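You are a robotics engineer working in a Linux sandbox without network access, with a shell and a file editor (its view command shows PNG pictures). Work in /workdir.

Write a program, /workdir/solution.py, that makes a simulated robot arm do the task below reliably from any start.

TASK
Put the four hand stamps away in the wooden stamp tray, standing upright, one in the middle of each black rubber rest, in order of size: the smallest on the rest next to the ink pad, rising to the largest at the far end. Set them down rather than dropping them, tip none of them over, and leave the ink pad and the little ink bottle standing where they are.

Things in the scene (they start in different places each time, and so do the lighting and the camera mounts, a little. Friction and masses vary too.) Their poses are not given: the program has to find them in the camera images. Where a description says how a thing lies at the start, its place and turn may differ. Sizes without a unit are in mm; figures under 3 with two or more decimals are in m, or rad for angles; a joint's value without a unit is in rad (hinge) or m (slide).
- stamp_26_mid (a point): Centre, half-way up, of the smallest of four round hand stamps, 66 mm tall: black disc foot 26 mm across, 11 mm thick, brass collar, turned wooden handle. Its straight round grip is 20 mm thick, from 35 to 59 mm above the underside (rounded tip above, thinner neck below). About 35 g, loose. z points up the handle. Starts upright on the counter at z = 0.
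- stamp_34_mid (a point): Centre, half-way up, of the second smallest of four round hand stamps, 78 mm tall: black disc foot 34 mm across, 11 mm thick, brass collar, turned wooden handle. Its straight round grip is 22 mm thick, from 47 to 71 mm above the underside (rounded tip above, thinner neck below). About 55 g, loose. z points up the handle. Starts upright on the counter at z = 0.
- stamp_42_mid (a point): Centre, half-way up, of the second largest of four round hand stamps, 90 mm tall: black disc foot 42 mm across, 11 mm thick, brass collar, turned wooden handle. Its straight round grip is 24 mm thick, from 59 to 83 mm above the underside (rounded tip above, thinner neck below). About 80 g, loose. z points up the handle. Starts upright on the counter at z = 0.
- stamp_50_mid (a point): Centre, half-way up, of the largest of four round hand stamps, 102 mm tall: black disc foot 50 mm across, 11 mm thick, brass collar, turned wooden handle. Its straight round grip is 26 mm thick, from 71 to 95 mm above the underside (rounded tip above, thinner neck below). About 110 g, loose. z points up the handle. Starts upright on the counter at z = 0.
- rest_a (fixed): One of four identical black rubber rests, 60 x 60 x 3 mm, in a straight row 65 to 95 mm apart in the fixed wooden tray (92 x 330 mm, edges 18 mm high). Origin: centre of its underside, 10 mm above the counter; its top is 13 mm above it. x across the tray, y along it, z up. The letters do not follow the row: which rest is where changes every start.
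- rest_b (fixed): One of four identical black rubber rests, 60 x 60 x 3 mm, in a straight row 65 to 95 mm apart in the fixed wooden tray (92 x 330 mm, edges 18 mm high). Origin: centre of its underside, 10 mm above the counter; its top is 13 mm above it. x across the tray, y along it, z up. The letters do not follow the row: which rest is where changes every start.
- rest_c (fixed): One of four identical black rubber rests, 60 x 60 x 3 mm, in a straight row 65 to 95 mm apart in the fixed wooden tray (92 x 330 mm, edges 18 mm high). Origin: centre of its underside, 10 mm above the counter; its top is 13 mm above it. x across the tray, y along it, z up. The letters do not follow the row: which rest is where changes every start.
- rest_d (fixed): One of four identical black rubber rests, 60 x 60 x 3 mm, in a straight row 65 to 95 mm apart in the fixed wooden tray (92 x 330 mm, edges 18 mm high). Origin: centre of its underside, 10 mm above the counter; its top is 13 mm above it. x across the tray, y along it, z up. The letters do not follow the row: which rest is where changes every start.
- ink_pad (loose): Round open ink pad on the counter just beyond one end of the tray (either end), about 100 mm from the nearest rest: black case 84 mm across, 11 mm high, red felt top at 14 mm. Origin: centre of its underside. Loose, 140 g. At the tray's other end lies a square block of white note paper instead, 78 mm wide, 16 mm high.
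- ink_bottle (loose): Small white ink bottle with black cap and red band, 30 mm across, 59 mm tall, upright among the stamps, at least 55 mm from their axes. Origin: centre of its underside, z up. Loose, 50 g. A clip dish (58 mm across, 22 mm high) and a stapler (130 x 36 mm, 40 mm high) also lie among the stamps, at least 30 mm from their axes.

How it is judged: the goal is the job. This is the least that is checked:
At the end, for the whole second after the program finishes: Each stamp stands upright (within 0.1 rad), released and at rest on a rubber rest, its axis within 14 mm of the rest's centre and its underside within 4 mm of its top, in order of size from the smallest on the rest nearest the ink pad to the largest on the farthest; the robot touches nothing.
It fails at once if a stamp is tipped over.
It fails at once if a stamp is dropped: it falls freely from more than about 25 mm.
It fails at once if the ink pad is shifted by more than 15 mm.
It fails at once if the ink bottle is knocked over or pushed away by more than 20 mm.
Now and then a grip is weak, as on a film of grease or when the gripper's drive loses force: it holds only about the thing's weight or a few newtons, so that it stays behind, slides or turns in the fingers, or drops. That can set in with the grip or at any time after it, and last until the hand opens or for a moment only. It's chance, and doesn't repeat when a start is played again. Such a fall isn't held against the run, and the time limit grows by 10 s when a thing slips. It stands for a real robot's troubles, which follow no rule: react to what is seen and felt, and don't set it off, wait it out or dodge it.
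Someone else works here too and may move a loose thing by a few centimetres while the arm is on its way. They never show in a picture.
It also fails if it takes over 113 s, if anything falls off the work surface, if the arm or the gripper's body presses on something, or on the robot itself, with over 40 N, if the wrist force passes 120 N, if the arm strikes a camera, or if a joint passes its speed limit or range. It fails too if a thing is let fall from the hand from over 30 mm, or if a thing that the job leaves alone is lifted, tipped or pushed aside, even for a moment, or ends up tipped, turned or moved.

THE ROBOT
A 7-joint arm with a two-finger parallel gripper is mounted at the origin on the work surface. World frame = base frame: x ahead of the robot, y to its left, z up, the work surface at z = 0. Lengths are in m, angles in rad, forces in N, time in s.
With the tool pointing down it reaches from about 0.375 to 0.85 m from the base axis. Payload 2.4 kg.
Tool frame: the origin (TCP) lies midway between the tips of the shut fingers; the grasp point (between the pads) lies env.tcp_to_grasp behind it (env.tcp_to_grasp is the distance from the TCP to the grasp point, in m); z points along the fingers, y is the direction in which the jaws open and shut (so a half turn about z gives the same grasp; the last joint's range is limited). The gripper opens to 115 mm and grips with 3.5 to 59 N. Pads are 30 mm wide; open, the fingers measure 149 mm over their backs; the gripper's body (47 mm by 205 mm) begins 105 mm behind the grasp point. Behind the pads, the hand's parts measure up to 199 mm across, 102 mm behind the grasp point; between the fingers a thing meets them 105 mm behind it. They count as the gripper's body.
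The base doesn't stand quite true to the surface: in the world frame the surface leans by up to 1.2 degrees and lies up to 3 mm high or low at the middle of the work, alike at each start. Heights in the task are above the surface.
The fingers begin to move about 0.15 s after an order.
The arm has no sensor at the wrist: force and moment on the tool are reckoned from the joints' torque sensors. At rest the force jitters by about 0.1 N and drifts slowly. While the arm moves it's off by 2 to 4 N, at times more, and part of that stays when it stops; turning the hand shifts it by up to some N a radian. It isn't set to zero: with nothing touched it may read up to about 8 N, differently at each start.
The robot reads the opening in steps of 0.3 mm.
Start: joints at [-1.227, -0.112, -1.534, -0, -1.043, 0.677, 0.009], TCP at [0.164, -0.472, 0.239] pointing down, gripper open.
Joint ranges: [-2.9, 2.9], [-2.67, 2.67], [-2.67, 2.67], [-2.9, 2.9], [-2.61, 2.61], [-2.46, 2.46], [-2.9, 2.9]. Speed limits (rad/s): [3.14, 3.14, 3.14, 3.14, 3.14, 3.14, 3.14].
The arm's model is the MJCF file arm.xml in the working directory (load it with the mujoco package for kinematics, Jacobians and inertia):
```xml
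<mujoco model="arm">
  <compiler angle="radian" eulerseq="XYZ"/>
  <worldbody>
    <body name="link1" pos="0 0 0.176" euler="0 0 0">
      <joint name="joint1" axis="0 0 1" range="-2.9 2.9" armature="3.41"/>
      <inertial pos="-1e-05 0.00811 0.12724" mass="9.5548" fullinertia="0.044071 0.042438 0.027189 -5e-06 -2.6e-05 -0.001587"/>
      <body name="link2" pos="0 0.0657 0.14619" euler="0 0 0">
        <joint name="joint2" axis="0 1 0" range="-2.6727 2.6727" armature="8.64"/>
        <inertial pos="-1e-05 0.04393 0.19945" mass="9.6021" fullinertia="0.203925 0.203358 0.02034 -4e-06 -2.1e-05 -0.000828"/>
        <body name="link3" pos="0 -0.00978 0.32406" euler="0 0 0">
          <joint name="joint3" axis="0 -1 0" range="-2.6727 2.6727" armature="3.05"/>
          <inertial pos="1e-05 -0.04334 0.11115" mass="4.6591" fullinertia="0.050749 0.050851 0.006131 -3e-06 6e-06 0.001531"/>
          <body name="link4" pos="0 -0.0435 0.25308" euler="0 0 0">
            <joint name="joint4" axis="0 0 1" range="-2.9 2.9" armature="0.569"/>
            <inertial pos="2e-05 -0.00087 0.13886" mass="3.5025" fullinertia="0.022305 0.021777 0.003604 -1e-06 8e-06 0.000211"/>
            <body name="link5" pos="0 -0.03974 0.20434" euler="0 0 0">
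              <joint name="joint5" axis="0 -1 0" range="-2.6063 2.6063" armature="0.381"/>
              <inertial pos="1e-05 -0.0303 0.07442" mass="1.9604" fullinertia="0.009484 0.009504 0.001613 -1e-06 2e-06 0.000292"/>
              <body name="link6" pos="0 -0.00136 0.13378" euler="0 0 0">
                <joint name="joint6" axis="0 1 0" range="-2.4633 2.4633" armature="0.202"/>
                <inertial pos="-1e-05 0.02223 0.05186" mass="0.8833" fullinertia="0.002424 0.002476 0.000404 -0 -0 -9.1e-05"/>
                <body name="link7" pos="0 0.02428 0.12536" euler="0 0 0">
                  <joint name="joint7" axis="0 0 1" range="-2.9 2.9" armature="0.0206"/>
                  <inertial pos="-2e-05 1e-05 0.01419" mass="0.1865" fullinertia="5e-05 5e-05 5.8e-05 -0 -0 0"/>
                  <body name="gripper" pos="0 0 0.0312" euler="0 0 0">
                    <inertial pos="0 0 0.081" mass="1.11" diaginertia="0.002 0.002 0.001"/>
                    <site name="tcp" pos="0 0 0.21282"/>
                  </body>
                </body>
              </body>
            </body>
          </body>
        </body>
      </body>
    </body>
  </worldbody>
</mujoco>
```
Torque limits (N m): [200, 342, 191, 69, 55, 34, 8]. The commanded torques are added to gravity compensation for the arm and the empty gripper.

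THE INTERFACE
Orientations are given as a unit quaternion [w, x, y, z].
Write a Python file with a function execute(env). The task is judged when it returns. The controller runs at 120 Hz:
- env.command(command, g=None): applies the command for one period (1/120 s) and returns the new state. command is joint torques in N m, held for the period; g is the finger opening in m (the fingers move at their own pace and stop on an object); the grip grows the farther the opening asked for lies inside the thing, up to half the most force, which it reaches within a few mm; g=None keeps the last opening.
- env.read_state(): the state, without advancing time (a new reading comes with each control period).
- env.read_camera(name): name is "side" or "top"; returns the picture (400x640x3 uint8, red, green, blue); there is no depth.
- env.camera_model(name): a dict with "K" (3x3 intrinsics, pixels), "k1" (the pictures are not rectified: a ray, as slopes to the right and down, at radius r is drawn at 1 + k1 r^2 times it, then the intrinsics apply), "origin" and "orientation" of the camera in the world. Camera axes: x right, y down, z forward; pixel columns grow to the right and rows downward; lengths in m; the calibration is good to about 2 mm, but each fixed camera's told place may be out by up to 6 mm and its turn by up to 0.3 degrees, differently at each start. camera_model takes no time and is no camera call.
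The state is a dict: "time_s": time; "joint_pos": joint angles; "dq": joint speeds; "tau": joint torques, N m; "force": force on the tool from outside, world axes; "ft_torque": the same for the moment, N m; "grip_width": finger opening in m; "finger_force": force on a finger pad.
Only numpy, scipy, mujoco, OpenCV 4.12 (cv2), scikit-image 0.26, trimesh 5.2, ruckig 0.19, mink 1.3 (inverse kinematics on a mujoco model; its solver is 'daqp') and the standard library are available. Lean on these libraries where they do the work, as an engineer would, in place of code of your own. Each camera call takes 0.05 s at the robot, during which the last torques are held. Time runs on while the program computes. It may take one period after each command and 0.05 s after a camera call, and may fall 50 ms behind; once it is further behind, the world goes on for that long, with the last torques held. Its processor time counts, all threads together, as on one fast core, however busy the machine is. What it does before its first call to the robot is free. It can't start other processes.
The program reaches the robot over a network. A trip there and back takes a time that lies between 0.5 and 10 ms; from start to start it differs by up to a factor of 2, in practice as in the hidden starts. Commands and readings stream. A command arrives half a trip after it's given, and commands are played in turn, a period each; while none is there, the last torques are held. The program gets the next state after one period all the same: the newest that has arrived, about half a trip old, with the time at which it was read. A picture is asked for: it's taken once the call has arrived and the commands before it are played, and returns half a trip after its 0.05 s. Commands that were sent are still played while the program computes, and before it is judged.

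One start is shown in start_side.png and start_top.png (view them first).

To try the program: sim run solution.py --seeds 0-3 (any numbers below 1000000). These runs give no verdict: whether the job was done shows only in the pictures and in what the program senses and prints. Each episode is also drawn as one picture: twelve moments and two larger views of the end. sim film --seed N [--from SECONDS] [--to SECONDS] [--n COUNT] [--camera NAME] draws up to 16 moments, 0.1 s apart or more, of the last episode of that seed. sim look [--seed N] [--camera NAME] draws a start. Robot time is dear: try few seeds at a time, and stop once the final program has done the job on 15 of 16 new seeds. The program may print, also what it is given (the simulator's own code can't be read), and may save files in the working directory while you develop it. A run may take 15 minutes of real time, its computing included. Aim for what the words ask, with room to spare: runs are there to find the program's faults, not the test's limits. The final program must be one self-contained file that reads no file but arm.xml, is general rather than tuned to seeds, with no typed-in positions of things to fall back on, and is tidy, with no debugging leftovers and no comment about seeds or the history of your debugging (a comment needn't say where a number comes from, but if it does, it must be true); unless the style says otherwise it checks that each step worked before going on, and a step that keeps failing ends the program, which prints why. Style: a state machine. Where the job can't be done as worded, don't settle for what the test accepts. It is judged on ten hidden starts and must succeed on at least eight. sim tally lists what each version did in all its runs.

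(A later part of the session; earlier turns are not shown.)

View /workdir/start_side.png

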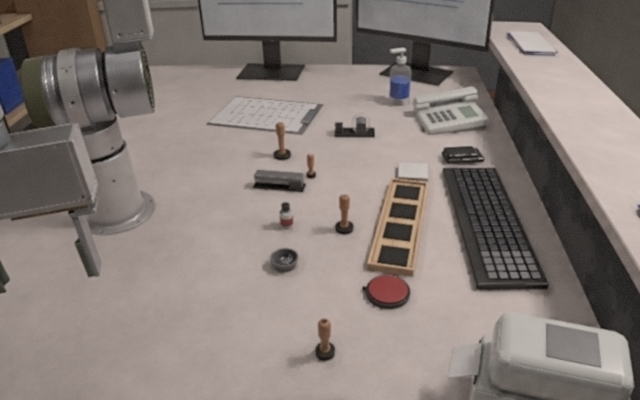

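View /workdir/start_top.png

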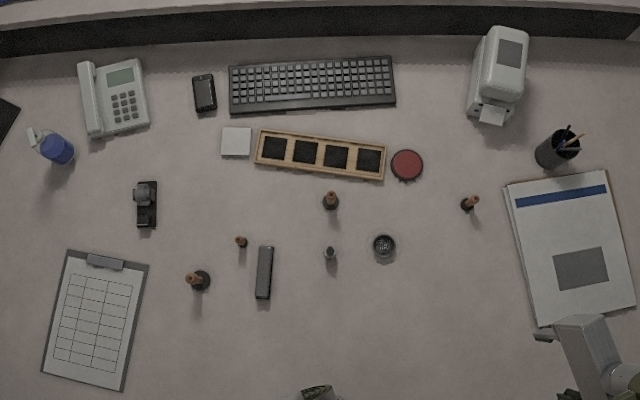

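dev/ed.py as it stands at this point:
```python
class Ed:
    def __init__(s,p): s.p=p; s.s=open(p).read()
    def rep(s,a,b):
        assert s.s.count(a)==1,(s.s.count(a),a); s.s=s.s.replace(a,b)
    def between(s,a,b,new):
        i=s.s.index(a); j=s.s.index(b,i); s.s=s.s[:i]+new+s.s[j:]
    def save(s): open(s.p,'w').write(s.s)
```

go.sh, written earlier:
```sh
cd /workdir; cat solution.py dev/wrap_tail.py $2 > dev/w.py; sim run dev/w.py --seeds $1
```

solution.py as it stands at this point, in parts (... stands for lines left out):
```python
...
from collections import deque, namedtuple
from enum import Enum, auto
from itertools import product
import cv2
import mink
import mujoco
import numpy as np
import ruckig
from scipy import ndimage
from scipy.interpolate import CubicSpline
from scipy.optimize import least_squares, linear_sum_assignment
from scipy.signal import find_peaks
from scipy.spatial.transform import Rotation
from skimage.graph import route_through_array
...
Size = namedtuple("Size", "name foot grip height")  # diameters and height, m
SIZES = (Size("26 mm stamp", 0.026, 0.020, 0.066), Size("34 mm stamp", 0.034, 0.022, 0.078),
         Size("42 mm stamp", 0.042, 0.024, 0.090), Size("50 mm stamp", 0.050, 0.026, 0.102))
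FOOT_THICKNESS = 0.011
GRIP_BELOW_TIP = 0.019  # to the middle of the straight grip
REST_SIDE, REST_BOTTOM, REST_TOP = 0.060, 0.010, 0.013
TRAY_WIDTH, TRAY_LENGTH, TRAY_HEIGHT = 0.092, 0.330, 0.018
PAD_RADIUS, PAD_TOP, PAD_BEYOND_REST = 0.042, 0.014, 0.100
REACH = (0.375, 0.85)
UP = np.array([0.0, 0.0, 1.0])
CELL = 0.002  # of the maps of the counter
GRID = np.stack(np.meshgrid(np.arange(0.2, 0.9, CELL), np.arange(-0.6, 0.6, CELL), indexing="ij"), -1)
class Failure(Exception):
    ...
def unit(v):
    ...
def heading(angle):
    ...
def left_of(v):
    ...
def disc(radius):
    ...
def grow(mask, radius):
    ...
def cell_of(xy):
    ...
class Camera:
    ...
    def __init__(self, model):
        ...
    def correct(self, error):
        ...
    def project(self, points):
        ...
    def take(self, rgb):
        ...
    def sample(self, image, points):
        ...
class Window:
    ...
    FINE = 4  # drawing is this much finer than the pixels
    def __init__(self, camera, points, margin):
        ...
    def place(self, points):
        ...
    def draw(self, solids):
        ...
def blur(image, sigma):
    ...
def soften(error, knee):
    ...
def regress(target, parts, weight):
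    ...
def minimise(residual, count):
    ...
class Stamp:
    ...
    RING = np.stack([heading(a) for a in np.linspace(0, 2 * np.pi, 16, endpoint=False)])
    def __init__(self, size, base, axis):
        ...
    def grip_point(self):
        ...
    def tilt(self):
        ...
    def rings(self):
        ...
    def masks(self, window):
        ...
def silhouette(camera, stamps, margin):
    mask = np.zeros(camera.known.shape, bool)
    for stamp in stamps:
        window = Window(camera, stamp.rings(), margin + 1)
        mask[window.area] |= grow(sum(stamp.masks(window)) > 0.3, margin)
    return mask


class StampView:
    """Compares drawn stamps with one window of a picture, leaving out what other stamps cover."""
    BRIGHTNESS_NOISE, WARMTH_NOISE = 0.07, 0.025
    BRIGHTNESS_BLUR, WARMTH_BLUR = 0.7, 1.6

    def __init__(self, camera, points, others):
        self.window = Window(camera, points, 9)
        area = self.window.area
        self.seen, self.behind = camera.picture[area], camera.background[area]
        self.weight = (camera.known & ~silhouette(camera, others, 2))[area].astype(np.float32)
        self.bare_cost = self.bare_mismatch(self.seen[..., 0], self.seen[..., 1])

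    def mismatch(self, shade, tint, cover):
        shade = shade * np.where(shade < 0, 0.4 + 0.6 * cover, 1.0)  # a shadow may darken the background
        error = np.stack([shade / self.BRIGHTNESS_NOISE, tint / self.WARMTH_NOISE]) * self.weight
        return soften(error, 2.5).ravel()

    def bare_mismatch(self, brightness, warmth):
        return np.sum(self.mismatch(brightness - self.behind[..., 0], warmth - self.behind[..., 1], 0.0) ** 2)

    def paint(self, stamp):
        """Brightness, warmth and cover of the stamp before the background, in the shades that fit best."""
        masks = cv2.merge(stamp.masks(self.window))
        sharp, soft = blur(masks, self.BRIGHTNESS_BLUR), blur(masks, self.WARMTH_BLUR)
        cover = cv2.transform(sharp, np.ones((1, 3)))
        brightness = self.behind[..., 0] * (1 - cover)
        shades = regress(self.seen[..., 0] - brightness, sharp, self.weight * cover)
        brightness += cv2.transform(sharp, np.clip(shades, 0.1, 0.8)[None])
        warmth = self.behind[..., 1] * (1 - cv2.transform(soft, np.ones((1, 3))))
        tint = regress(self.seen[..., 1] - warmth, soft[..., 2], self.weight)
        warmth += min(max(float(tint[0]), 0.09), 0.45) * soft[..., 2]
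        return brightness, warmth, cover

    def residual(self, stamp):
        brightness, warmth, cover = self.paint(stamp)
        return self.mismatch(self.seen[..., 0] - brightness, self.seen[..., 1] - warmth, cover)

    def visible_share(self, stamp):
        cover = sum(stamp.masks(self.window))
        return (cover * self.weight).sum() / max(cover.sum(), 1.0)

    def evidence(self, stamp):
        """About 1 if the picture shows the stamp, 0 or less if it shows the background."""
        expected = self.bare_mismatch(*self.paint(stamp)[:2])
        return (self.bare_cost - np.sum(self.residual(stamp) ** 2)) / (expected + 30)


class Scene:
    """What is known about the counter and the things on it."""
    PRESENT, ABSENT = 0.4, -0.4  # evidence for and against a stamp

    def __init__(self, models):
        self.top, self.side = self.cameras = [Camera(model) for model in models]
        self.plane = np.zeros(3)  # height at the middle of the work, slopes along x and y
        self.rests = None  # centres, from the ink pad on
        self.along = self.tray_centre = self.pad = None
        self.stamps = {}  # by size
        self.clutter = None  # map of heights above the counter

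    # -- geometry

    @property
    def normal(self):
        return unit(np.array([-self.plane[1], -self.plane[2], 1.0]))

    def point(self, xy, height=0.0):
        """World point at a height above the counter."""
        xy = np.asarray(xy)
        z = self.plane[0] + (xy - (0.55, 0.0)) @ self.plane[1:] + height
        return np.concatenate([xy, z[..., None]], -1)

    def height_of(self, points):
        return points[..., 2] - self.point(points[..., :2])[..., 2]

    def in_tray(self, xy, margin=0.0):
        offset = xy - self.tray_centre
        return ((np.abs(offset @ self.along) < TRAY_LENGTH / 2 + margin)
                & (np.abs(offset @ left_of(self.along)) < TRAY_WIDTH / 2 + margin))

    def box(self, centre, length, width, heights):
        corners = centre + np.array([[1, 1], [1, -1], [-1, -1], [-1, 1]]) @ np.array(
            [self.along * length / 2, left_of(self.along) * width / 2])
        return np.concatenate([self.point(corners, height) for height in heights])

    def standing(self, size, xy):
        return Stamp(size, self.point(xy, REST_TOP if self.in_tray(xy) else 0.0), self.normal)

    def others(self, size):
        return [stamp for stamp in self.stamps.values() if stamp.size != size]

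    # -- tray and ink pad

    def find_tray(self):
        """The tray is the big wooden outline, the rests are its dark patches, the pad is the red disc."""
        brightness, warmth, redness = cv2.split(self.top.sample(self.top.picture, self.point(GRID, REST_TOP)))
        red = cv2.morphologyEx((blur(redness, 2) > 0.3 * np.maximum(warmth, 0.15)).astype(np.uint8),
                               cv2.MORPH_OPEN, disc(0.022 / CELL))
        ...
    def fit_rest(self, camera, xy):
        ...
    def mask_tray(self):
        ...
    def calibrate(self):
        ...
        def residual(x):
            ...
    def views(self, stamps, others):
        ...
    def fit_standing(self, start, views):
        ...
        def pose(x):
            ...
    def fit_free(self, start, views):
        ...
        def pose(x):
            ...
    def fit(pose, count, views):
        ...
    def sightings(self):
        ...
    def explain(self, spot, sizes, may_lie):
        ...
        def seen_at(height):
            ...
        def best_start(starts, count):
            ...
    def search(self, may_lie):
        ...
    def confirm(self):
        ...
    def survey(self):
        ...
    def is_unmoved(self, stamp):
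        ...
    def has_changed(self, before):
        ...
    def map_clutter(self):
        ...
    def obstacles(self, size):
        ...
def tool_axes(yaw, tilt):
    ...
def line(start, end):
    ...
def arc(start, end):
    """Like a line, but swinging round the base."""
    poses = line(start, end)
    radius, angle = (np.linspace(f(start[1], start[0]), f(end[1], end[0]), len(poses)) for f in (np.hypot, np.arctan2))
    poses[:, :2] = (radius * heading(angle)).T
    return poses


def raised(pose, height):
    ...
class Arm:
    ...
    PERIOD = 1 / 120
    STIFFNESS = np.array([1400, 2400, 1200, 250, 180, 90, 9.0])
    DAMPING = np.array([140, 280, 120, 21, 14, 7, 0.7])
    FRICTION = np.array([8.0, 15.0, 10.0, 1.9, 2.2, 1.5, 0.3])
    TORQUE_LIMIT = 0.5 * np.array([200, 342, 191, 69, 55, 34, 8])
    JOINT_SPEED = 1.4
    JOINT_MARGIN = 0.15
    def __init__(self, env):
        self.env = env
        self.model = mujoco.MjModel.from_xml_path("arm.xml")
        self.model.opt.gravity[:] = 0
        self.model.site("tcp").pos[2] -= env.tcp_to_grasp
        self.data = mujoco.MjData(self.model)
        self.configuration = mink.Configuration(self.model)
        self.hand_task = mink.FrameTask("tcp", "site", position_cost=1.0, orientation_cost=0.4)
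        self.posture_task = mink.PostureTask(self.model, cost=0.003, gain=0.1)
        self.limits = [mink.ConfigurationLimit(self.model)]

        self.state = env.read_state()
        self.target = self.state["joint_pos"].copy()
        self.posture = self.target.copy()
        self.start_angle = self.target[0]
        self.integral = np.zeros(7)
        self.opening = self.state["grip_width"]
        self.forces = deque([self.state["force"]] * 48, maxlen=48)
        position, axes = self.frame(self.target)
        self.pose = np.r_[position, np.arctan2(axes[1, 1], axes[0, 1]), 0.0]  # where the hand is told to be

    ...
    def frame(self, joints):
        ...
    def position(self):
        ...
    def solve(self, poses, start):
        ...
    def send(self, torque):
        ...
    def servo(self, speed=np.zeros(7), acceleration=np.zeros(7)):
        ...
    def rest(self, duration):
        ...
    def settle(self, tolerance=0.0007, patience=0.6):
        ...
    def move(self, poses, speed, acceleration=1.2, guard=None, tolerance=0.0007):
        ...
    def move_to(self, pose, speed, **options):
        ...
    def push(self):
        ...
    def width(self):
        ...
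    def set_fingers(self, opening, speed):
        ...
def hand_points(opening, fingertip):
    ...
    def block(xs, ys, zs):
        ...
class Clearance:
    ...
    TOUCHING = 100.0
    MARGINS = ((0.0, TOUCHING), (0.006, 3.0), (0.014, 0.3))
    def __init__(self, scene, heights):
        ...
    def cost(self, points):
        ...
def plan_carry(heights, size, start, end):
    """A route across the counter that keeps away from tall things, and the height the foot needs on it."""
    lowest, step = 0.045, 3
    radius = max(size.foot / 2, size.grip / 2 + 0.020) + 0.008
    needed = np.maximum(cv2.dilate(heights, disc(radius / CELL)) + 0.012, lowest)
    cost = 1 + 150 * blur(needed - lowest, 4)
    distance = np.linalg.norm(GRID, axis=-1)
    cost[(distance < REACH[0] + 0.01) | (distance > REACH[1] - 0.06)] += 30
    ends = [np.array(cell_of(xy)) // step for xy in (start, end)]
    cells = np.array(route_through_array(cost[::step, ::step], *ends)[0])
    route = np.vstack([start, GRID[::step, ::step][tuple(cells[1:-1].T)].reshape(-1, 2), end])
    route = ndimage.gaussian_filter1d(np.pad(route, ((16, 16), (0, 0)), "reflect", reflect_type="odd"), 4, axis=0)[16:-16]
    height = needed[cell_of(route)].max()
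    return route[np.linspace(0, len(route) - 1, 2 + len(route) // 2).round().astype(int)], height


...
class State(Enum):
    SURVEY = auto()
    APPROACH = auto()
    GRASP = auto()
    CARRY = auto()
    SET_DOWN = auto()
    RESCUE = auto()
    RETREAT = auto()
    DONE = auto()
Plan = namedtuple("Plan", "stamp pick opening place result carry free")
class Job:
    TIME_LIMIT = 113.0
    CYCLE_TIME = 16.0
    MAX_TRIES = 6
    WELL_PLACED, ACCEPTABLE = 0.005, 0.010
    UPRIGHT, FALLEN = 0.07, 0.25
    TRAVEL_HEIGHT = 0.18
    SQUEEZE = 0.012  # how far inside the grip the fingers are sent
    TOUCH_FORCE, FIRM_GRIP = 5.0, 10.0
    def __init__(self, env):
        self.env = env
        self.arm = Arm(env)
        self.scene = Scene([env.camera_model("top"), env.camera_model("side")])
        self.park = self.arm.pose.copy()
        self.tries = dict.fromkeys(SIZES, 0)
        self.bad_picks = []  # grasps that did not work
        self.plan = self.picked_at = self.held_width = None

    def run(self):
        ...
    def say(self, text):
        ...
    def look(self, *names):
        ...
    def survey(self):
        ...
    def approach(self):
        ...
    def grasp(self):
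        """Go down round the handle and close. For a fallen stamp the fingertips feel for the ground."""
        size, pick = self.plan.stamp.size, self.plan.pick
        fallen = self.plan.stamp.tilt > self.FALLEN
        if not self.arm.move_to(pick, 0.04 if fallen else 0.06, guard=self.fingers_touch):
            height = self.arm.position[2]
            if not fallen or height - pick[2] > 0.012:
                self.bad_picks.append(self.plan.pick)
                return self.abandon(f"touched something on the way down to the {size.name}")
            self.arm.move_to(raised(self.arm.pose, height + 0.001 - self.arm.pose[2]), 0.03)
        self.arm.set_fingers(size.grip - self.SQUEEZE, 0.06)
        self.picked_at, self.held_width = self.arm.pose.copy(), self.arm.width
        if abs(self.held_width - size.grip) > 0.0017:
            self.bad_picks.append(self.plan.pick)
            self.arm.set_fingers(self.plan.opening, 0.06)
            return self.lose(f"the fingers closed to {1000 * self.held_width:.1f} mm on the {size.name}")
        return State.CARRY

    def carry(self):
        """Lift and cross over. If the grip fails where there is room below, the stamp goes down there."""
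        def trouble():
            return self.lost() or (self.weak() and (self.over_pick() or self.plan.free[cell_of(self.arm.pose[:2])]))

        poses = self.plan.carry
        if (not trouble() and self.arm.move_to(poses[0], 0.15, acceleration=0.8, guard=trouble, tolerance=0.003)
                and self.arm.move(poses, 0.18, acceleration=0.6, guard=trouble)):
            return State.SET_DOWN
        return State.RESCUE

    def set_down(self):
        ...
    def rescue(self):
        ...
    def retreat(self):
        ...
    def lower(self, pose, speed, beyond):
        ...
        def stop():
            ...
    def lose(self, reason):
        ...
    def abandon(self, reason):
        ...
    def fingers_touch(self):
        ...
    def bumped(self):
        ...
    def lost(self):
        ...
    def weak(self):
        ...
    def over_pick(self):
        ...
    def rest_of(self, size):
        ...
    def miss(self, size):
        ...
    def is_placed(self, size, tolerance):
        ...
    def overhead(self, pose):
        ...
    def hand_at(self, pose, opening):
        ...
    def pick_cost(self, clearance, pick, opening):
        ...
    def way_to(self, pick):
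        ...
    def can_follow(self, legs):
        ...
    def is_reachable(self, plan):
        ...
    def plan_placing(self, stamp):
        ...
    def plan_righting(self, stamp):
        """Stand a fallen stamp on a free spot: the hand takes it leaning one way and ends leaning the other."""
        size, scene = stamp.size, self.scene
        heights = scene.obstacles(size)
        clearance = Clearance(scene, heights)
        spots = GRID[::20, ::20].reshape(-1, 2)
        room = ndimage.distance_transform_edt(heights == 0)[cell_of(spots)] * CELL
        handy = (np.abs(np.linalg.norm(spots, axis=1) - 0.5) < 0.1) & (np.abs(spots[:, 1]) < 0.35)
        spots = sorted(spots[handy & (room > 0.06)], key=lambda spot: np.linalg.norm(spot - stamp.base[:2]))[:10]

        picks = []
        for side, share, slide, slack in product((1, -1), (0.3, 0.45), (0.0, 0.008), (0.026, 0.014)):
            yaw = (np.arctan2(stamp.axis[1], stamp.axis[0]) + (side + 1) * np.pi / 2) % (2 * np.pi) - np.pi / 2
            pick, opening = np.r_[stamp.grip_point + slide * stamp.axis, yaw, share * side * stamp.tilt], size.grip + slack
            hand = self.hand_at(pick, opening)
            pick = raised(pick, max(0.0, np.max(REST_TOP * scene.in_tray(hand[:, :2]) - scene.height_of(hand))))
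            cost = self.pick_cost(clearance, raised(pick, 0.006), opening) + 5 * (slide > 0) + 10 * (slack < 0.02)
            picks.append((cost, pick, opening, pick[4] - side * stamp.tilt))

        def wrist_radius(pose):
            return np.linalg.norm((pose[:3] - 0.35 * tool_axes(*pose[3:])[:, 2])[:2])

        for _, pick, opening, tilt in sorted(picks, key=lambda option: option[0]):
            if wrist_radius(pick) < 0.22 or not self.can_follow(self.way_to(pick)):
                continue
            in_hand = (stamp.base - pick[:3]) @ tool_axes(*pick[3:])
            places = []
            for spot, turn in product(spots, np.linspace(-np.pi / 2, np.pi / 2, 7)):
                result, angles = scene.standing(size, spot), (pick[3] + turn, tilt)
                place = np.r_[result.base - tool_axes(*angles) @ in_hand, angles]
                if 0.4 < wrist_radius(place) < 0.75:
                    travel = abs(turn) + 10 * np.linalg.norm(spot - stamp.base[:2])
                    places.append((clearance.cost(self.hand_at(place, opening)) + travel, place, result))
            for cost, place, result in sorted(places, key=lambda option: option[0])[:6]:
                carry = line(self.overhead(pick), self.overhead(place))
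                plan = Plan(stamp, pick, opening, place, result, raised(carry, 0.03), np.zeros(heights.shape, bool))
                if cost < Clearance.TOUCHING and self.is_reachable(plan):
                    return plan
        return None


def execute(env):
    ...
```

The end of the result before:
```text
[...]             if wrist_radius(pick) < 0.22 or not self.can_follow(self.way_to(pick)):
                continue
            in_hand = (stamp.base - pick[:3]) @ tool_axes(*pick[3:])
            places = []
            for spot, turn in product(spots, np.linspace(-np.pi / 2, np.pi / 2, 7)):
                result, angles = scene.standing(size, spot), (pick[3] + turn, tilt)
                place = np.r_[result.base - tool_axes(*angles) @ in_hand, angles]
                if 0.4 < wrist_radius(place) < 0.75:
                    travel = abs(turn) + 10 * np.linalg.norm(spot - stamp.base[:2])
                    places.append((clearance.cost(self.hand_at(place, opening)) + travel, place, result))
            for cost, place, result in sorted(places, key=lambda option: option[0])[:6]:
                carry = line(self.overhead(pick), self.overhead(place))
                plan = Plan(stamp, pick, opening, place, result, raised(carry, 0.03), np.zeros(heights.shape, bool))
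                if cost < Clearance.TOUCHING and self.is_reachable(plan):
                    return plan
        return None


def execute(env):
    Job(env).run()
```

```bash
cd /workdir; cat > dev/e9.py <<'E'
from ed import Ed
e=Ed('solution.py')
e.between("        if abs(self.held_width - size.grip) > 0.0017:","    def carry(self):",'''        matches = [s for s in SIZES if -0.0013 < self.held_width - s.grip < 0.0007]  # the pads give a little
        if size in matches or (fallen and abs(self.held_width - size.grip) < 0.002):
            self.identified.add(size)
            return State.CARRY
        self.arm.set_fingers(self.plan.opening, 0.06)
        if matches and not fallen and not {size, matches[0]} & self.identified:
            self.scene.swap(size, matches[0])
            return self.abandon(f"what looked like the {size.name} is the {matches[0].name}")
        self.bad_picks.append(pick)
        return self.lose(f"the fingers closed to {1000 * self.held_width:.1f} mm on the {size.name}")

''')
e.rep("self.bad_picks.append(self.plan.pick)","self.bad_picks.append(pick)")
e.rep("        self.bad_picks = []","        self.identified = set()  # sizes that the fingers have confirmed\n        self.bad_picks = []")
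e.rep("""    # -- tray and ink pad
""","""    def swap(self, one, other):
        first, second = self.stamps[one].base[:2], self.stamps[other].base[:2]
        self.stamps[one], self.stamps[other] = self.standing(one, second), self.standing(other, first)

    # -- tray and ink pad
""")
e.rep("cost = 1 + 150 * blur(needed - lowest, 4)","cost = 1 + 100 * (blur(needed - lowest, 4) + blur(needed - lowest, 12))")
e.rep("""    route = ndimage.gaussian_filter1d(np.pad(route, ((16, 16), (0, 0)), "reflect", reflect_type="odd"), 4, axis=0)[16:-16]
""","""    padded = np.pad(route, ((16, 16), (0, 0)), "reflect", reflect_type="odd")  # keeps the ends in place
    route = ndimage.gaussian_filter1d(padded, 4, axis=0)[16:-16]
""")
e.rep("""            pick, opening = np.r_[stamp.grip_point + slide * stamp.axis, yaw, share * side * stamp.tilt], size.grip + slack
""","""            pick = np.r_[stamp.grip_point + slide * stamp.axis, yaw, share * side * stamp.tilt]
            opening = size.grip + slack
""")
e.rep("        self.start_angle = self.target[0]\n","")
e.rep("""    radius, angle = (np.linspace(f(start[1], start[0]), f(end[1], end[0]), len(poses)) for f in (np.hypot, np.arctan2))
""","""    polar = [(np.hypot(x, y), np.arctan2(y, x)) for x, y in (start[:2], end[:2])]
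    radius, angle = np.linspace(*polar, len(poses)).T
""")
e.save()
E
python dev/e9.py; awk 'length>120{print FNR": "length}' solution.py; sed -n '1,/^class Job/p' solution.py | sed -n '255,800p'
cat > dev/sab_pol.py <<'E'

def sabotage(J):
    # wrong labels at the start, and one stamp set down off centre
    J.look('top','side'); J.scene.survey(); J.scene.swap(SIZES[0],SIZES[1]); pp=J.plan_placing
    def plan(stamp):
        if stamp.size is SIZES[2] and J.tries[stamp.size]==0:
            r=J.scene.rests.copy(); J.scene.rests[2]+=[.004,.005]; p=pp(stamp); J.scene.rests=r; return p
        return pp(stamp)
    J.plan_placing=plan
    J.scene.PRESENT=.1
E
bash dev/go.sh 11-12 dev/sab_pol.py | cut -c1-170
```

```text

    def residual(self, stamp):
        brightness, warmth, cover = self.paint(stamp)
        return self.mismatch(self.seen[..., 0] - brightness, self.seen[..., 1] - warmth, cover)

    def visible_share(self, stamp):
        cover = sum(stamp.masks(self.window))
        return (cover * self.weight).sum() / max(cover.sum(), 1.0)

    def evidence(self, stamp):
        """About 1 if the picture shows the stamp, 0 or less if it shows the background."""
        expected = self.bare_mismatch(*self.paint(stamp)[:2])
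        return (self.bare_cost - np.sum(self.residual(stamp) ** 2)) / (expected + 30)


class Scene:
    """What is known about the counter and the things on it."""
    PRESENT, ABSENT = 0.4, -0.4  # evidence for and against a stamp

    def __init__(self, models):
        self.top, self.side = self.cameras = [Camera(model) for model in models]
        self.plane = np.zeros(3)  # height at the middle of the work, slopes along x and y
        self.rests = None  # centres, from the ink pad on
        self.along = self.tray_centre = self.pad = None
        self.stamps = {}  # by size
        self.clutter = None  # map of heights above the counter

    # -- geometry

    @property
    def normal(self):
        return unit(np.array([-self.plane[1], -self.plane[2], 1.0]))

    def point(self, xy, height=0.0):
        """World point at a height above the counter."""
        xy = np.asarray(xy)
        z = self.plane[0] + (xy - (0.55, 0.0)) @ self.plane[1:] + height
        return np.concatenate([xy, z[..., None]], -1)

    def height_of(self, points):
        return points[..., 2] - self.point(points[..., :2])[..., 2]

    def in_tray(self, xy, margin=0.0):
        offset = xy - self.tray_centre
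        return ((np.abs(offset @ self.along) < TRAY_LENGTH / 2 + margin)
                & (np.abs(offset @ left_of(self.along)) < TRAY_WIDTH / 2 + margin))

    def box(self, centre, length, width, heights):
        corners = centre + np.array([[1, 1], [1, -1], [-1, -1], [-1, 1]]) @ np.array(
            [self.along * length / 2, left_of(self.along) * width / 2])
        return np.concatenate([self.point(corners, height) for height in heights])

    def standing(self, size, xy):
        return Stamp(size, self.point(xy, REST_TOP if self.in_tray(xy) else 0.0), self.normal)

    def others(self, size):
        return [stamp for stamp in self.stamps.values() if stamp.size != size]

    def swap(self, one, other):
        first, second = self.stamps[one].base[:2], self.stamps[other].base[:2]
        self.stamps[one], self.stamps[other] = self.standing(one, second), self.standing(other, first)

    # -- tray and ink pad

    def find_tray(self):
        """The tray is the big wooden outline, the rests are its dark patches, the pad is the red disc."""
        brightness, warmth, redness = cv2.split(self.top.sample(self.top.picture, self.point(GRID, REST_TOP)))
        red = cv2.morphologyEx((blur(redness, 2) > 0.3 * np.maximum(warmth, 0.15)).astype(np.uint8),
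                               cv2.MORPH_OPEN, disc(0.022 / CELL))
        wood = ndimage.binary_fill_holes(cv2.morphologyEx(
            ((warmth > 0.07) & ~grow(red, 4)).astype(np.uint8), cv2.MORPH_CLOSE, disc(3)))
        labels, count = ndimage.label(cv2.morphologyEx(wood.astype(np.uint8), cv2.MORPH_OPEN, disc(0.03 / CELL)))
        if not count:
            raise Failure("the tray is not to be seen")
        outline = GRID[labels == 1 + np.argmax(np.bincount(labels.ravel())[1:])]
        self.tray_centre = outline.mean(0)
        self.along = np.linalg.eigh(np.cov(outline.T))[1][:, 1]

        steps = np.arange(-0.18, 0.18, CELL)
        strip = (self.tray_centre + steps[:, None, None] * self.along
                 + np.linspace(-0.02, 0.02, 15)[:, None] * left_of(self.along))
        profile = ndimage.uniform_filter1d(brightness[cell_of(strip)].mean(1), int(REST_SIDE / CELL))
        peaks, _ = find_peaks(-profile, distance=0.05 / CELL)
        if len(peaks) < 4:
            raise Failure("fewer than four rests are to be seen")
        rests = self.tray_centre + steps[np.sort(peaks[np.argsort(profile[peaks])[:4]]), None] * self.along

        spots = GRID[red > 0]
        ends = (rests[0] - PAD_BEYOND_REST * self.along, rests[-1] + PAD_BEYOND_REST * self.along)
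        near = [spots[np.linalg.norm(spots - end, axis=1) < 0.09] for end in ends]
        if len(near[1]) > len(near[0]):
            rests, near, self.along = rests[::-1], near[::-1], -self.along
        if len(near[0]) * CELL ** 2 < 0.3 * np.pi * PAD_RADIUS ** 2:
            raise Failure("no ink pad is to be seen at either end of the tray")
        self.pad = near[0].mean(0)
        self.rests = np.array([self.fit_rest(self.top, xy) for xy in rests])
        self.along = unit(self.rests[-1] - self.rests[0])
        gaps = np.linalg.norm(np.diff(self.rests, axis=0), axis=1)
        if gaps.min() < 0.060 or gaps.max() > 0.100:
            raise Failure("the rests that were found are not spaced as they should be")

    def fit_rest(self, camera, xy):
        """Centre of the dark square near a place, matched in a view of the tray rectified to 1 mm."""
        reach, half, border = 22, int(REST_SIDE * 500), 5
        steps = np.arange(-reach - half - border, reach + half + border + 1)
        axes = np.array([self.along, left_of(self.along)]) / 1000
        places = xy + np.stack(np.meshgrid(steps, steps, indexing="ij"), -1) @ axes
        patch = camera.sample(camera.picture, self.point(places, (REST_BOTTOM + REST_TOP) / 2))
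        square = np.pad(np.zeros((2 * half + 1,) * 2, np.float32), border, constant_values=1)
        match = blur(cv2.matchTemplate(patch[..., 0] + patch[..., 1], square, cv2.TM_CCOEFF_NORMED), 1.5)
        peak = ndimage.center_of_mass(np.maximum(match - 0.92 * match.max(), 0))
        return xy + (np.array(peak) - reach) @ axes

    def mask_tray(self):
        """Until the empty tray and the pad have been seen, their pixels tell nothing about a stamp."""
        solids = [self.box(self.tray_centre, TRAY_LENGTH, TRAY_WIDTH, (0, TRAY_HEIGHT)),
                  np.array([self.point(self.pad + PAD_RADIUS * Stamp.RING, h) for h in (0, PAD_TOP)])]
        for camera in self.cameras:
            camera.known[:] = True
            for solid in solids:
                window = Window(camera, solid, 6)
                camera.known[window.area] &= ~grow(window.draw([window.place(solid)]) > 0.5, 3)

    def calibrate(self):
        """Adjust the camera poses and the counter's plane until both cameras agree."""
        marks = [([self.fit_rest(camera, xy) for camera in self.cameras], REST_TOP) for xy in self.rests]
        for stamp in self.stamps.values():
            views = self.views([stamp], self.others(stamp.size))
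            if min(view.visible_share(stamp) for view in views) > 0.7:
                fits = [self.fit_standing(stamp, [view])[0] for view in views]
                marks.append(([fit.grip_point[:2] for fit in fits], self.height_of(fits[0].grip_point)))
        places, heights = np.array([m[0] for m in marks]), np.array([m[1] for m in marks])
        pixels = [camera.project(self.point(places[:, i], heights)) for i, camera in enumerate(self.cameras)]
        spread = np.r_[np.tile([0.003] * 3 + [0.0025] * 3, 2), 0.002, 0.012, 0.012]

        def residual(x):
            error = x[:15] * spread
            self.top.correct(error[:6])
            self.side.correct(error[6:12])
            self.plane = error[12:]
            points = self.point(places[:, 0] + x[15:].reshape(-1, 2) / 1000, heights)
            miss = np.ravel([camera.project(points) - seen for camera, seen in zip(self.cameras, pixels)]) / 0.3
            return np.r_[soften(miss, 2.0), x[:15]]

        best = least_squares(residual, np.zeros(15 + 2 * len(marks)), ftol=1e-3).x
        residual(best)
        rests = places[:4, 0] + best[15:23].reshape(-1, 2) / 1000
        shift = (rests - self.rests).mean(0)
        self.rests, self.tray_centre, self.pad = rests, self.tray_centre + shift, self.pad + shift
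        self.stamps = {size: self.standing(size, s.base[:2] + shift) for size, s in self.stamps.items()}

    # -- stamps

    def views(self, stamps, others):
        return [StampView(camera, np.array([s.rings() for s in stamps]), others) for camera in self.cameras]

    def fit_standing(self, start, views):
        """Slide an upright stamp to where it matches best. Returns it and how much it explains."""
        def pose(x):
            return self.standing(start.size, start.base[:2] + x / 1000)
        return self.fit(pose, 2, views)

    def fit_free(self, start, views):
        """The same for a stamp that may lean or lie."""
        half = start.size.height / 2
        across = np.linalg.svd(start.axis[None])[2][1:]

        def pose(x):
            axis = unit(start.axis + x[3:] @ across / 1000 / half)
            return Stamp(start.size, start.base + half * (start.axis - axis) + x[:3] / 1000, axis)
        return self.fit(pose, 5, views)

    @staticmethod
    def fit(pose, count, views):
        x, cost = minimise(lambda x: np.concatenate([view.residual(pose(x)) for view in views]), count)
        return pose(x), sum(view.bare_cost for view in views) - cost

    def sightings(self):
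        """Places where the top camera sees wood that no known stamp explains, strongest first."""
        change = np.abs(np.maximum(self.top.picture[..., 1], 0) - np.maximum(self.top.background[..., 1], 0))
        change *= self.top.known & ~silhouette(self.top, self.stamps.values(), 4)
        points = self.point(GRID, 0.03)
        change = self.top.sample(change, points) * self.side.sample(np.ones_like(change), points)
        distance = np.linalg.norm(GRID, axis=-1)
        change *= (distance > REACH[0] - 0.08) & (distance < REACH[1] + 0.03)
        labels, count = ndimage.label(grow(blur(change, 1.5) > 0.06, 2))
        mass = ndimage.sum(change, labels, np.arange(1, count + 1))
        return [np.average(GRID[labels == i + 1], 0, change[labels == i + 1])
                for i in np.argsort(-mass)[:len(SIZES) - len(self.stamps) + 2] if mass[i] > 4]

    def explain(self, spot, sizes, may_lie):
        """The best pose of each size for a sighting, each with how much it explains."""
        def seen_at(height):
            origin = self.top.origin
            return origin[:2] + (spot - origin[:2]) * (origin[2] - height) / (origin[2] - 0.03)

        def best_start(starts, count):
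            return sorted(starts, key=lambda s: np.sum(views[0].residual(s) ** 2))[:count]

        shifts = [np.zeros(2)] + [radius * heading(a) for radius in ((0.008, 0.018) if may_lie else (0.008,))
                                  for a in np.arange(6) * np.pi / 3]
        upright = {size: [self.standing(size, seen_at(0.62 * size.height) + shift) for shift in shifts]
                   for size in sizes}
        lying = {size: [] for size in sizes}
        for size in sizes if may_lie else ():
            for angle in np.arange(16) * np.pi / 8:
                axis = unit(np.r_[heading(angle), (size.grip - size.foot) / 2 / (size.height - 0.018)])
                base = self.standing(size, seen_at(0.015) - 0.62 * size.height * axis[:2]).base
                lying[size].append(Stamp(size, base + UP * size.foot / 2, axis))
        views = self.views([s for size in sizes for s in upright[size] + lying[size]], self.stamps.values())
        found = []
        for size in sizes:
            stamp, gain = self.fit_standing(best_start(upright[size], 1)[0], views)
            if may_lie:
                fits = [self.fit_free(start, views) for start in [stamp] + best_start(lying[size], 2)]
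                free, _ = max(fits, key=lambda fit: fit[1])
                if free.tilt > 1.0:  # a lying stamp matches nearly as well when slid along its axis
                    level = self.standing(size, free.base[:2]).base + UP * size.foot / 2
                    fits += [self.fit_free(Stamp(size, level + slide * free.axis, free.axis), views)
                             for slide in (-0.022, 0.0, 0.022)]
                free, free_gain = max(fits, key=lambda fit: fit[1])
                differs = free.tilt > 0.15 or abs(free.base[2] - stamp.base[2]) > 0.007
                if differs and free_gain > gain + 0.15 * abs(gain):
                    stamp, gain = self.fit_free(free, views)
            found.append((stamp, gain))
        return found

    def search(self, may_lie):
        """Look for the stamps that are not accounted for."""
        missing = [size for size in SIZES if size not in self.stamps]
        table = [self.explain(spot, missing, may_lie) for spot in self.sightings()] if missing else []
        if table:
            gains = [[max(gain, 0.0) for _, gain in row] for row in table]
            for row, column in zip(*linear_sum_assignment(gains, maximize=True)):
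                self.stamps[missing[column]] = table[row][column][0]

    def confirm(self):
        """Refit every stamp where it is thought to be; forget those that are not there."""
        for size, stamp in list(self.stamps.items()):
            views = self.views([stamp], self.others(size))
            upright = np.allclose(stamp.axis, self.normal)
            stamp, _ = (self.fit_standing if upright else self.fit_free)(stamp, views)
            top, side = views
            if top.evidence(stamp) > self.PRESENT and (side.evidence(stamp) > self.ABSENT
                                                       or side.visible_share(stamp) < 0.5):
                self.stamps[size] = stamp
            else:
                del self.stamps[size]

    def survey(self):
        """Bring everything up to date from the latest pictures. True if all stamps were found."""
        if self.rests is None:
            self.find_tray()
            self.calibrate()
            self.mask_tray()
            self.search(may_lie=False)
            self.calibrate()
            self.mask_tray()
        self.confirm()
        if len(self.stamps) < len(SIZES):
            self.search(may_lie=True)
            self.confirm()
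        if len(self.stamps) < len(SIZES):
            return False
        for camera in self.cameras:
            bare = ~silhouette(camera, self.stamps.values(), 4)
            camera.background[bare] = camera.picture[bare]
            camera.known |= bare
        self.map_clutter()
        return True

    def is_unmoved(self, stamp):
        """Whether the side camera still sees the stamp where it was surveyed."""
        view = StampView(self.side, stamp.rings(), self.others(stamp.size))
        if view.visible_share(stamp) < 0.25:
            return True
        now, _ = self.fit(lambda x: Stamp(stamp.size, stamp.base + np.r_[x, 0] / 1000, stamp.axis), 2, [view])
        drift = np.linalg.norm(self.side.project(now.grip_point) - self.side.project(stamp.grip_point))
        least = self.ABSENT if self.in_tray(stamp.base[:2], 0.02) else 0.2  # wood on wood shows poorly
        return drift < 1.8 and view.evidence(now) > least
< truncated lines 281-341 >
...(x, y), np.arctan2(y, x)) for x, y in (start[:2], end[:2])]
    radius, angle = np.linspace(*polar, len(poses)).T
    poses[:, :2] = (radius * heading(angle)).T
    return poses


def raised(pose, height):
    return pose + np.array([0, 0, height, 0, 0])


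class Arm:
    """Joint servo for elastic joints with heavy friction, Cartesian moves and the gripper."""
    PERIOD = 1 / 120
    STIFFNESS = np.array([1400, 2400, 1200, 250, 180, 90, 9.0])
    DAMPING = np.array([140, 280, 120, 21, 14, 7, 0.7])
    FRICTION = np.array([8.0, 15.0, 10.0, 1.9, 2.2, 1.5, 0.3])
    TORQUE_LIMIT = 0.5 * np.array([200, 342, 191, 69, 55, 34, 8])
    JOINT_SPEED = 1.4
    JOINT_MARGIN = 0.15

    def __init__(self, env):
        self.env = env
        self.model = mujoco.MjModel.from_xml_path("arm.xml")
        self.model.opt.gravity[:] = 0
        self.model.site("tcp").pos[2] -= env.tcp_to_grasp
        self.data = mujoco.MjData(self.model)
        self.configuration = mink.Configuration(self.model)
        self.hand_task = mink.FrameTask("tcp", "site", position_cost=1.0, orientation_cost=0.4)
        self.posture_task = mink.PostureTask(self.model, cost=0.003, gain=0.1)
        self.limits = [mink.ConfigurationLimit(self.model)]

        self.state = env.read_state()
        self.target = self.state["joint_pos"].copy()
        self.posture = self.target.copy()
        self.integral = np.zeros(7)
        self.opening = self.state["grip_width"]
        self.forces = deque([self.state["force"]] * 48, maxlen=48)
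        position, axes = self.frame(self.target)
        self.pose = np.r_[position, np.arctan2(axes[1, 1], axes[0, 1]), 0.0]  # where the hand is told to be

    # -- kinematics

    def frame(self, joints):
        self.data.qpos[:] = joints
        mujoco.mj_kinematics(self.model, self.data)
        return self.data.site_xpos[0].copy(), self.data.site_xmat[0].reshape(3, 3).copy()

    @property
    def position(self):
        return self.frame(self.state["joint_pos"])[0]

    def solve(self, poses, start):
        """Joint angles along a path that begins at the start angles, or None if it is out of reach."""
        self.configuration.update(start)
        path = [start]
        for pose in poses[1:]:
            turn = mink.SO3.from_matrix(tool_axes(*pose[3:]))
            self.hand_task.set_target(mink.SE3.from_rotation_and_translation(turn, pose[:3]))
            self.posture[[0, 6]] = path[-1][[0, 6]]
            self.posture_task.set_target(self.posture)
            for _ in range(2):
                step = mink.solve_ik(self.configuration, [self.hand_task, self.posture_task], 1.0, "daqp",
                                     damping=1e-5, limits=self.limits)
                self.configuration.integrate_inplace(step, 1.0)
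            path.append(self.configuration.q)
            if (np.linalg.norm(self.hand_task.compute_error(self.configuration)) > 0.002
                    or np.any(np.abs(path[-1]) > self.model.jnt_range[:, 1] - self.JOINT_MARGIN)):
                return None
        return np.array(path)

    # -- servo

    def send(self, torque):
        self.state = self.env.command(np.clip(torque, -self.TORQUE_LIMIT, self.TORQUE_LIMIT), self.opening)
        self.forces.append(self.state["force"])

    def servo(self, speed=np.zeros(7), acceleration=np.zeros(7)):
        error = self.target - self.state["joint_pos"]
        self.integral = np.clip(self.integral + 4 * self.STIFFNESS * error * self.PERIOD,
                                -0.7 * self.FRICTION, 0.7 * self.FRICTION)
        self.data.qpos[:], self.data.qvel[:], self.data.qacc[:] = self.target, speed, acceleration
        mujoco.mj_inverse(self.model, self.data)
        self.send(self.data.qfrc_inverse + self.STIFFNESS * error + self.DAMPING * (speed - self.state["dq"])
                  + 0.75 * self.FRICTION * np.tanh((speed + 4 * error) / 0.005) + self.integral)

    def rest(self, duration):
        """Stand still on gravity compensation and friction alone, as is safe while the program computes."""
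        self.integral[:] = 0
        for _ in range(max(1, round(duration / self.PERIOD))):
            self.send(np.zeros(7))

    def settle(self, tolerance=0.0007, patience=0.6):
        goal = self.frame(self.target)[0]
        for tick in range(round(patience / self.PERIOD)):
            self.servo()
            if tick > 6 and np.linalg.norm(self.position - goal) < tolerance and np.abs(self.state["dq"]).max() < 0.02:
                break

    def move(self, poses, speed, acceleration=1.2, guard=None, tolerance=0.0007):
        """Follow a path. If the guard fires the arm stops short, and False is returned."""
        self.rest(0)
        path = self.solve(poses, self.target)
        if path is None:
            raise Failure("a move is out of the arm's reach")
        # The path is laid out over the time it would take at full speed; ruckig ramps that clock.
        spans = np.hypot(np.linalg.norm(np.diff(poses[:, :3], axis=0), axis=1) / speed,
                         np.abs(np.diff(path, axis=0)).max(1) / self.JOINT_SPEED)
        knots = np.r_[0, np.cumsum(spans + 1e-4)]
        curve = CubicSpline(knots, np.c_[path, poses], bc_type="natural")
        clock, wish, now = ruckig.Ruckig(1, self.PERIOD), ruckig.InputParameter(1), ruckig.OutputParameter(1)
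        wish.current_position, wish.target_position, wish.max_velocity = [0.0], [knots[-1]], [1.0]
        wish.max_acceleration, wish.max_jerk = [acceleration / speed], [6 * acceleration / speed]
        completed, working = True, True
        while working:
            working = clock.update(wish, now) == ruckig.Result.Working
            now.pass_to_input(wish)
            s, rate, ramp = now.new_position[0], now.new_velocity[0], now.new_acceleration[0]
            self.target, self.pose = np.split(curve(s), [7])
            slope, bend = curve(s, 1)[:7], curve(s, 2)[:7]
            self.servo(slope * rate, slope * ramp + bend * rate ** 2)
            if completed and guard and guard():
                completed = False
                wish.control_interface = ruckig.ControlInterface.Velocity
                wish.max_acceleration, wish.max_jerk = [2.0 / speed], [60.0 / speed]
        self.settle(tolerance, 0.6 if completed else 0.1)
        return completed

    def move_to(self, pose, speed, **options):
        return self.move(line(self.pose, pose), speed, **options)

    # -- touch and gripper

    def push(self):
        """How much the upward force on the hand has risen in the last moments."""
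        lift = np.array(self.forces)[:, 2]
        return lift[-3:].mean() - np.median(lift[:24])

    @property
    def width(self):
        return self.state["grip_width"]

    def set_fingers(self, opening, speed):
        """Move the fingers gently and wait until they stand still."""
        self.opening = self.width
        widths = deque(maxlen=24)
        for _ in range(round(3 / self.PERIOD)):
            self.opening += np.clip(opening - self.opening, -speed * self.PERIOD, speed * self.PERIOD)
            self.servo()
            if abs(opening - self.opening) < 1e-6:
                widths.append(self.width)
            if len(widths) == widths.maxlen and np.ptp(list(widths)[-10:]) < 0.0004:
                break


# ------------------------------------------------------------------ planning

def hand_points(opening, fingertip):
    """Points on the fingers, the gripper's body and the wrist, in the tool frame about the grasp point."""
    def block(xs, ys, zs):
        return np.stack(np.meshgrid(xs, ys, zs), -1).reshape(-1, 3)

    finger = opening / 2 + np.linspace(0, 0.017, 4)
    return np.concatenate([
        block(np.linspace(-0.015, 0.015, 6), np.r_[finger, -finger], [fingertip, -0.02, -0.06]),
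        block(np.linspace(-0.024, 0.024, 5), np.linspace(-0.103, 0.103, 17), [-0.102, -0.135, -0.17]),
        block(np.linspace(-0.055, 0.055, 7), np.linspace(-0.055, 0.055, 7), [-0.21, -0.25, -0.29, -0.33])])


class Clearance:
    """Scores how near points come to the obstacles: 0 is well clear."""
    TOUCHING = 100.0
    MARGINS = ((0.0, TOUCHING), (0.006, 3.0), (0.014, 0.3))

    def __init__(self, scene, heights):
        self.scene = scene
        self.maps = [cv2.dilate(heights, disc(margin / CELL)) for margin, _ in self.MARGINS]

    def cost(self, points):
        cells, above = cell_of(points[:, :2]), self.scene.height_of(points)
        return sum(weight * np.count_nonzero((heights[cells] > 0) & (heights[cells] + margin / 2 > above))
                   for heights, (margin, weight) in zip(self.maps, self.MARGINS))


def plan_carry(heights, size, start, end):
    """A route across the counter that keeps away from tall things, and the height the foot needs on it."""
    lowest, step = 0.045, 3
    radius = max(size.foot / 2, size.grip / 2 + 0.020) + 0.008
    needed = np.maximum(cv2.dilate(heights, disc(radius / CELL)) + 0.012, lowest)
    cost = 1 + 100 * (blur(needed - lowest, 4) + blur(needed - lowest, 12))
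    distance = np.linalg.norm(GRID, axis=-1)
    cost[(distance < REACH[0] + 0.01) | (distance > REACH[1] - 0.06)] += 30
    ends = [np.array(cell_of(xy)) // step for xy in (start, end)]
    cells = np.array(route_through_array(cost[::step, ::step], *ends)[0])
    route = np.vstack([start, GRID[::step, ::step][tuple(cells[1:-1].T)].reshape(-1, 2), end])
    padded = np.pad(route, ((16, 16), (0, 0)), "reflect", reflect_type="odd")  # keeps the ends in place
    route = ndimage.gaussian_filter1d(padded, 4, axis=0)[16:-16]
    height = needed[cell_of(route)].max()
    return route[np.linspace(0, len(route) - 1, 2 + len(route) // 2).round().astype(int)], height


# ------------------------------------------------------------------ the job

class State(Enum):
    SURVEY = auto()
    APPROACH = auto()
    GRASP = auto()
seed 11: ran (99.8 s, 1.68 s of it while the program computed)
  peaks (forces smoothed over 0.04 s; joint_speed as a share of its limit): {'wrist_N': 9.19, 'joint_speed': 0.4}
  printed:
      1.0 s    plan 50 mm stamp tilt 0.01 pick [ 0.46   0.079  0.084 -0.154  0.   ] open 0.056 place [ 0.577 -0.113  0.097 -0.154  0.   ] carry 0.045 miss []
     11.3 s  set down the 50 mm stamp; touch at +0.4 mm
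     14.5 s    plan 42 mm stamp tilt 0.01 pick [ 0.436 -0.278  0.075 -0.503  0.   ] open 0.054 place [ 0.596 -0.033  0.084 -0.154  0.   ] carry 0.076 miss [(0.8)]
     21.9 s  the grip on the 42 mm stamp was weak, so it was put down; gripping again
     24.7 s  the grip on the 42 mm stamp was weak, so it was put down; gripping again
     33.5 s  set down the 42 mm stamp; touch at -1.1 mm
     36.9 s    plan 34 mm stamp tilt 0.01 pick [ 0.464 -0.104  0.061 -0.154  0.   ] open 0.052 place [ 0.602  0.037  0.071 -0.154  0.   ] carry 0.045 miss [(5.0), (0.8)]
     39.8 s  something has been moved; looking again
     42.9 s    plan 34 mm stamp tilt 0.01 pick [ 0.464 -0.104  0.061 -0.154  0.   ] open 0.052 place [ 0.602  0.037  0.071 -0.154  0.   ] carry 0.045 miss [(5.0), (0.8)]
     45.9 s  something has been moved; looking again
     49.0 s    plan 34 mm stamp tilt 0.01 pick [ 0.464 -0.104  0.061 -0.154  0.   ] open 0.052 place [ 0.602  0.037  0.071 -0.154  0.   ] carry 0.045 miss [(5.0), (0.8)]
     52.0 s  something has been moved; looking again
     55.1 s    plan 34 mm stamp tilt 0.01 pick [ 0.464 -0.104  0.061 -0.154  0.   ] open 0.052 place [ 0.602  0.037  0.071 -0.154  0.   ] carry 0.045 miss [(4.9), (0.9)]
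     58.0 s  something has been moved; looking again
     61.1 s    plan 34 mm stamp tilt 0.01 pick [ 0.464 -0.104  0.061 -0.154  0.   ] open 0.052 place [ 0.602  0.037  0.071 -0.154  0.   ] carry 0.045 miss [(5.2), (0.9)]
     64.1 s  something has been moved; looking again
     67.3 s    plan 34 mm stamp tilt 0.01 pick [ 0.464 -0.104  0.061 -0.154  0.   ] open 0.052 place [ 0.602  0.037  0.071 -0.154  0.   ] carry 0.045 miss [(5.2), (0.9)]
     70.2 s  something has been moved; looking again
     73.4 s    plan 26 mm stamp tilt 0.01 pick [ 0.431  0.27   0.046 -0.154  0.   ] open 0.050 place [ 0.614  0.119  0.058 -0.154  0.   ] carry 0.045 miss [(5.2), (1.2)]
     80.1 s  what looked like the 26 mm stamp is the 34 mm stamp; looking again
     84.2 s    plan 26 mm stamp tilt 0.01 pick [ 0.464 -0.104  0.049 -0.154  0.   ] open 0.050 place [ 0.614  0.119  0.058 -0.154  0.   ] carry 0.045 miss [(5.2), (1.2)]
     94.4 s  set down the 26 mm stamp; touch at -1.5 mm
     98.1 s  giving up in SURVEY: the 34 mm stamp is not in place after 6 tries
    /workdir/data/run_9949250866.pkl
seed 12: ran (88.32 s, 1.69 s of it while the program computed)
  peaks (forces smoothed over 0.04 s; joint_speed as a share of its limit): {'wrist_N': 5.25, 'joint_speed': 0.34}
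  printed:
      1.1 s    plan 50 mm stamp tilt 0.01 pick [ 0.357 -0.295  0.087  0.115  0.   ] open 0.056 place [ 0.66  -0.081  0.096  0.115  0.   ] carry 0.052 miss []
     11.8 s  set down the 50 mm stamp; touch at -3.0 mm
     15.0 s    plan 42 mm stamp tilt 0.01 pick [0.513 0.045 0.071 0.29  0.   ] open 0.054 place [0.655 0.012 0.083 0.115 0.   ] carry 0.076 miss [(3.1)]
     25.9 s  set down the 42 mm stamp; touch at -1.0 mm
     29.3 s    plan 34 mm stamp tilt 0.01 pick [0.377 0.351 0.057 0.115 0.   ] open 0.052 place [0.64  0.078 0.071 0.115 0.   ] carry 0.045 miss [(5.8), (3.1)]
     36.1 s  what looked like the 34 mm stamp is the 26 mm stamp; looking again
     40.2 s    plan 34 mm stamp tilt 0.01 pick [ 0.551 -0.047  0.059  0.115  0.   ] open 0.052 place [0.64  0.078 0.071 0.115 0.   ] carry 0.045 miss [(5.3), (3.1)]
     43.2 s  something has been moved; looking again
     46.4 s    plan 34 mm stamp tilt 0.01 pick [ 0.551 -0.047  0.059  0.115  0.   ] open 0.052 place [0.64  0.078 0.071 0.115 0.   ] carry 0.045 miss [(5.3), (3.1)]
     49.4 s  something has been moved; looking again
     52.5 s    plan 34 mm stamp tilt 0.01 pick [ 0.551 -0.047  0.059  0.115  0.   ] open 0.052 place [0.64  0.078 0.071 0.115 0.   ] carry 0.045 miss [(5.5), (3.0)]
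     55.5 s  something has been moved; looking again
     58.6 s    plan 34 mm stamp tilt 0.01 pick [ 0.551 -0.047  0.059  0.115  0.   ] open 0.052 place [0.64  0.078 0.071 0.115 0.   ] carry 0.045 miss [(5.5), (3.0)]
     61.6 s  something has been moved; looking again
     64.8 s    plan 34 mm stamp tilt 0.01 pick [ 0.551 -0.047  0.059  0.115  0.   ] open 0.052 place [0.64  0.078 0.071 0.115 0.   ] carry 0.045 miss [(5.5), (3.0)]
     67.8 s  something has been moved; looking again
     71.0 s    plan 26 mm stamp tilt 0.01 pick [0.376 0.355 0.045 0.115 0.   ] open 0.050 place [0.63  0.166 0.058 0.115 0.   ] carry 0.045 miss [(5.5), (3.0)]
     82.9 s  set down the 26 mm stamp; touch at -1.6 mm
     86.6 s  giving up in SURVEY: the 34 mm stamp is not in place after 6 tries
    /workdir/data/run_9927632386.pkl
seed 11 drawn, picture: /workdir/pics/film_66_11.png
seed 12 drawn, picture: /workdir/pics/film_66_12.png
2 run
```

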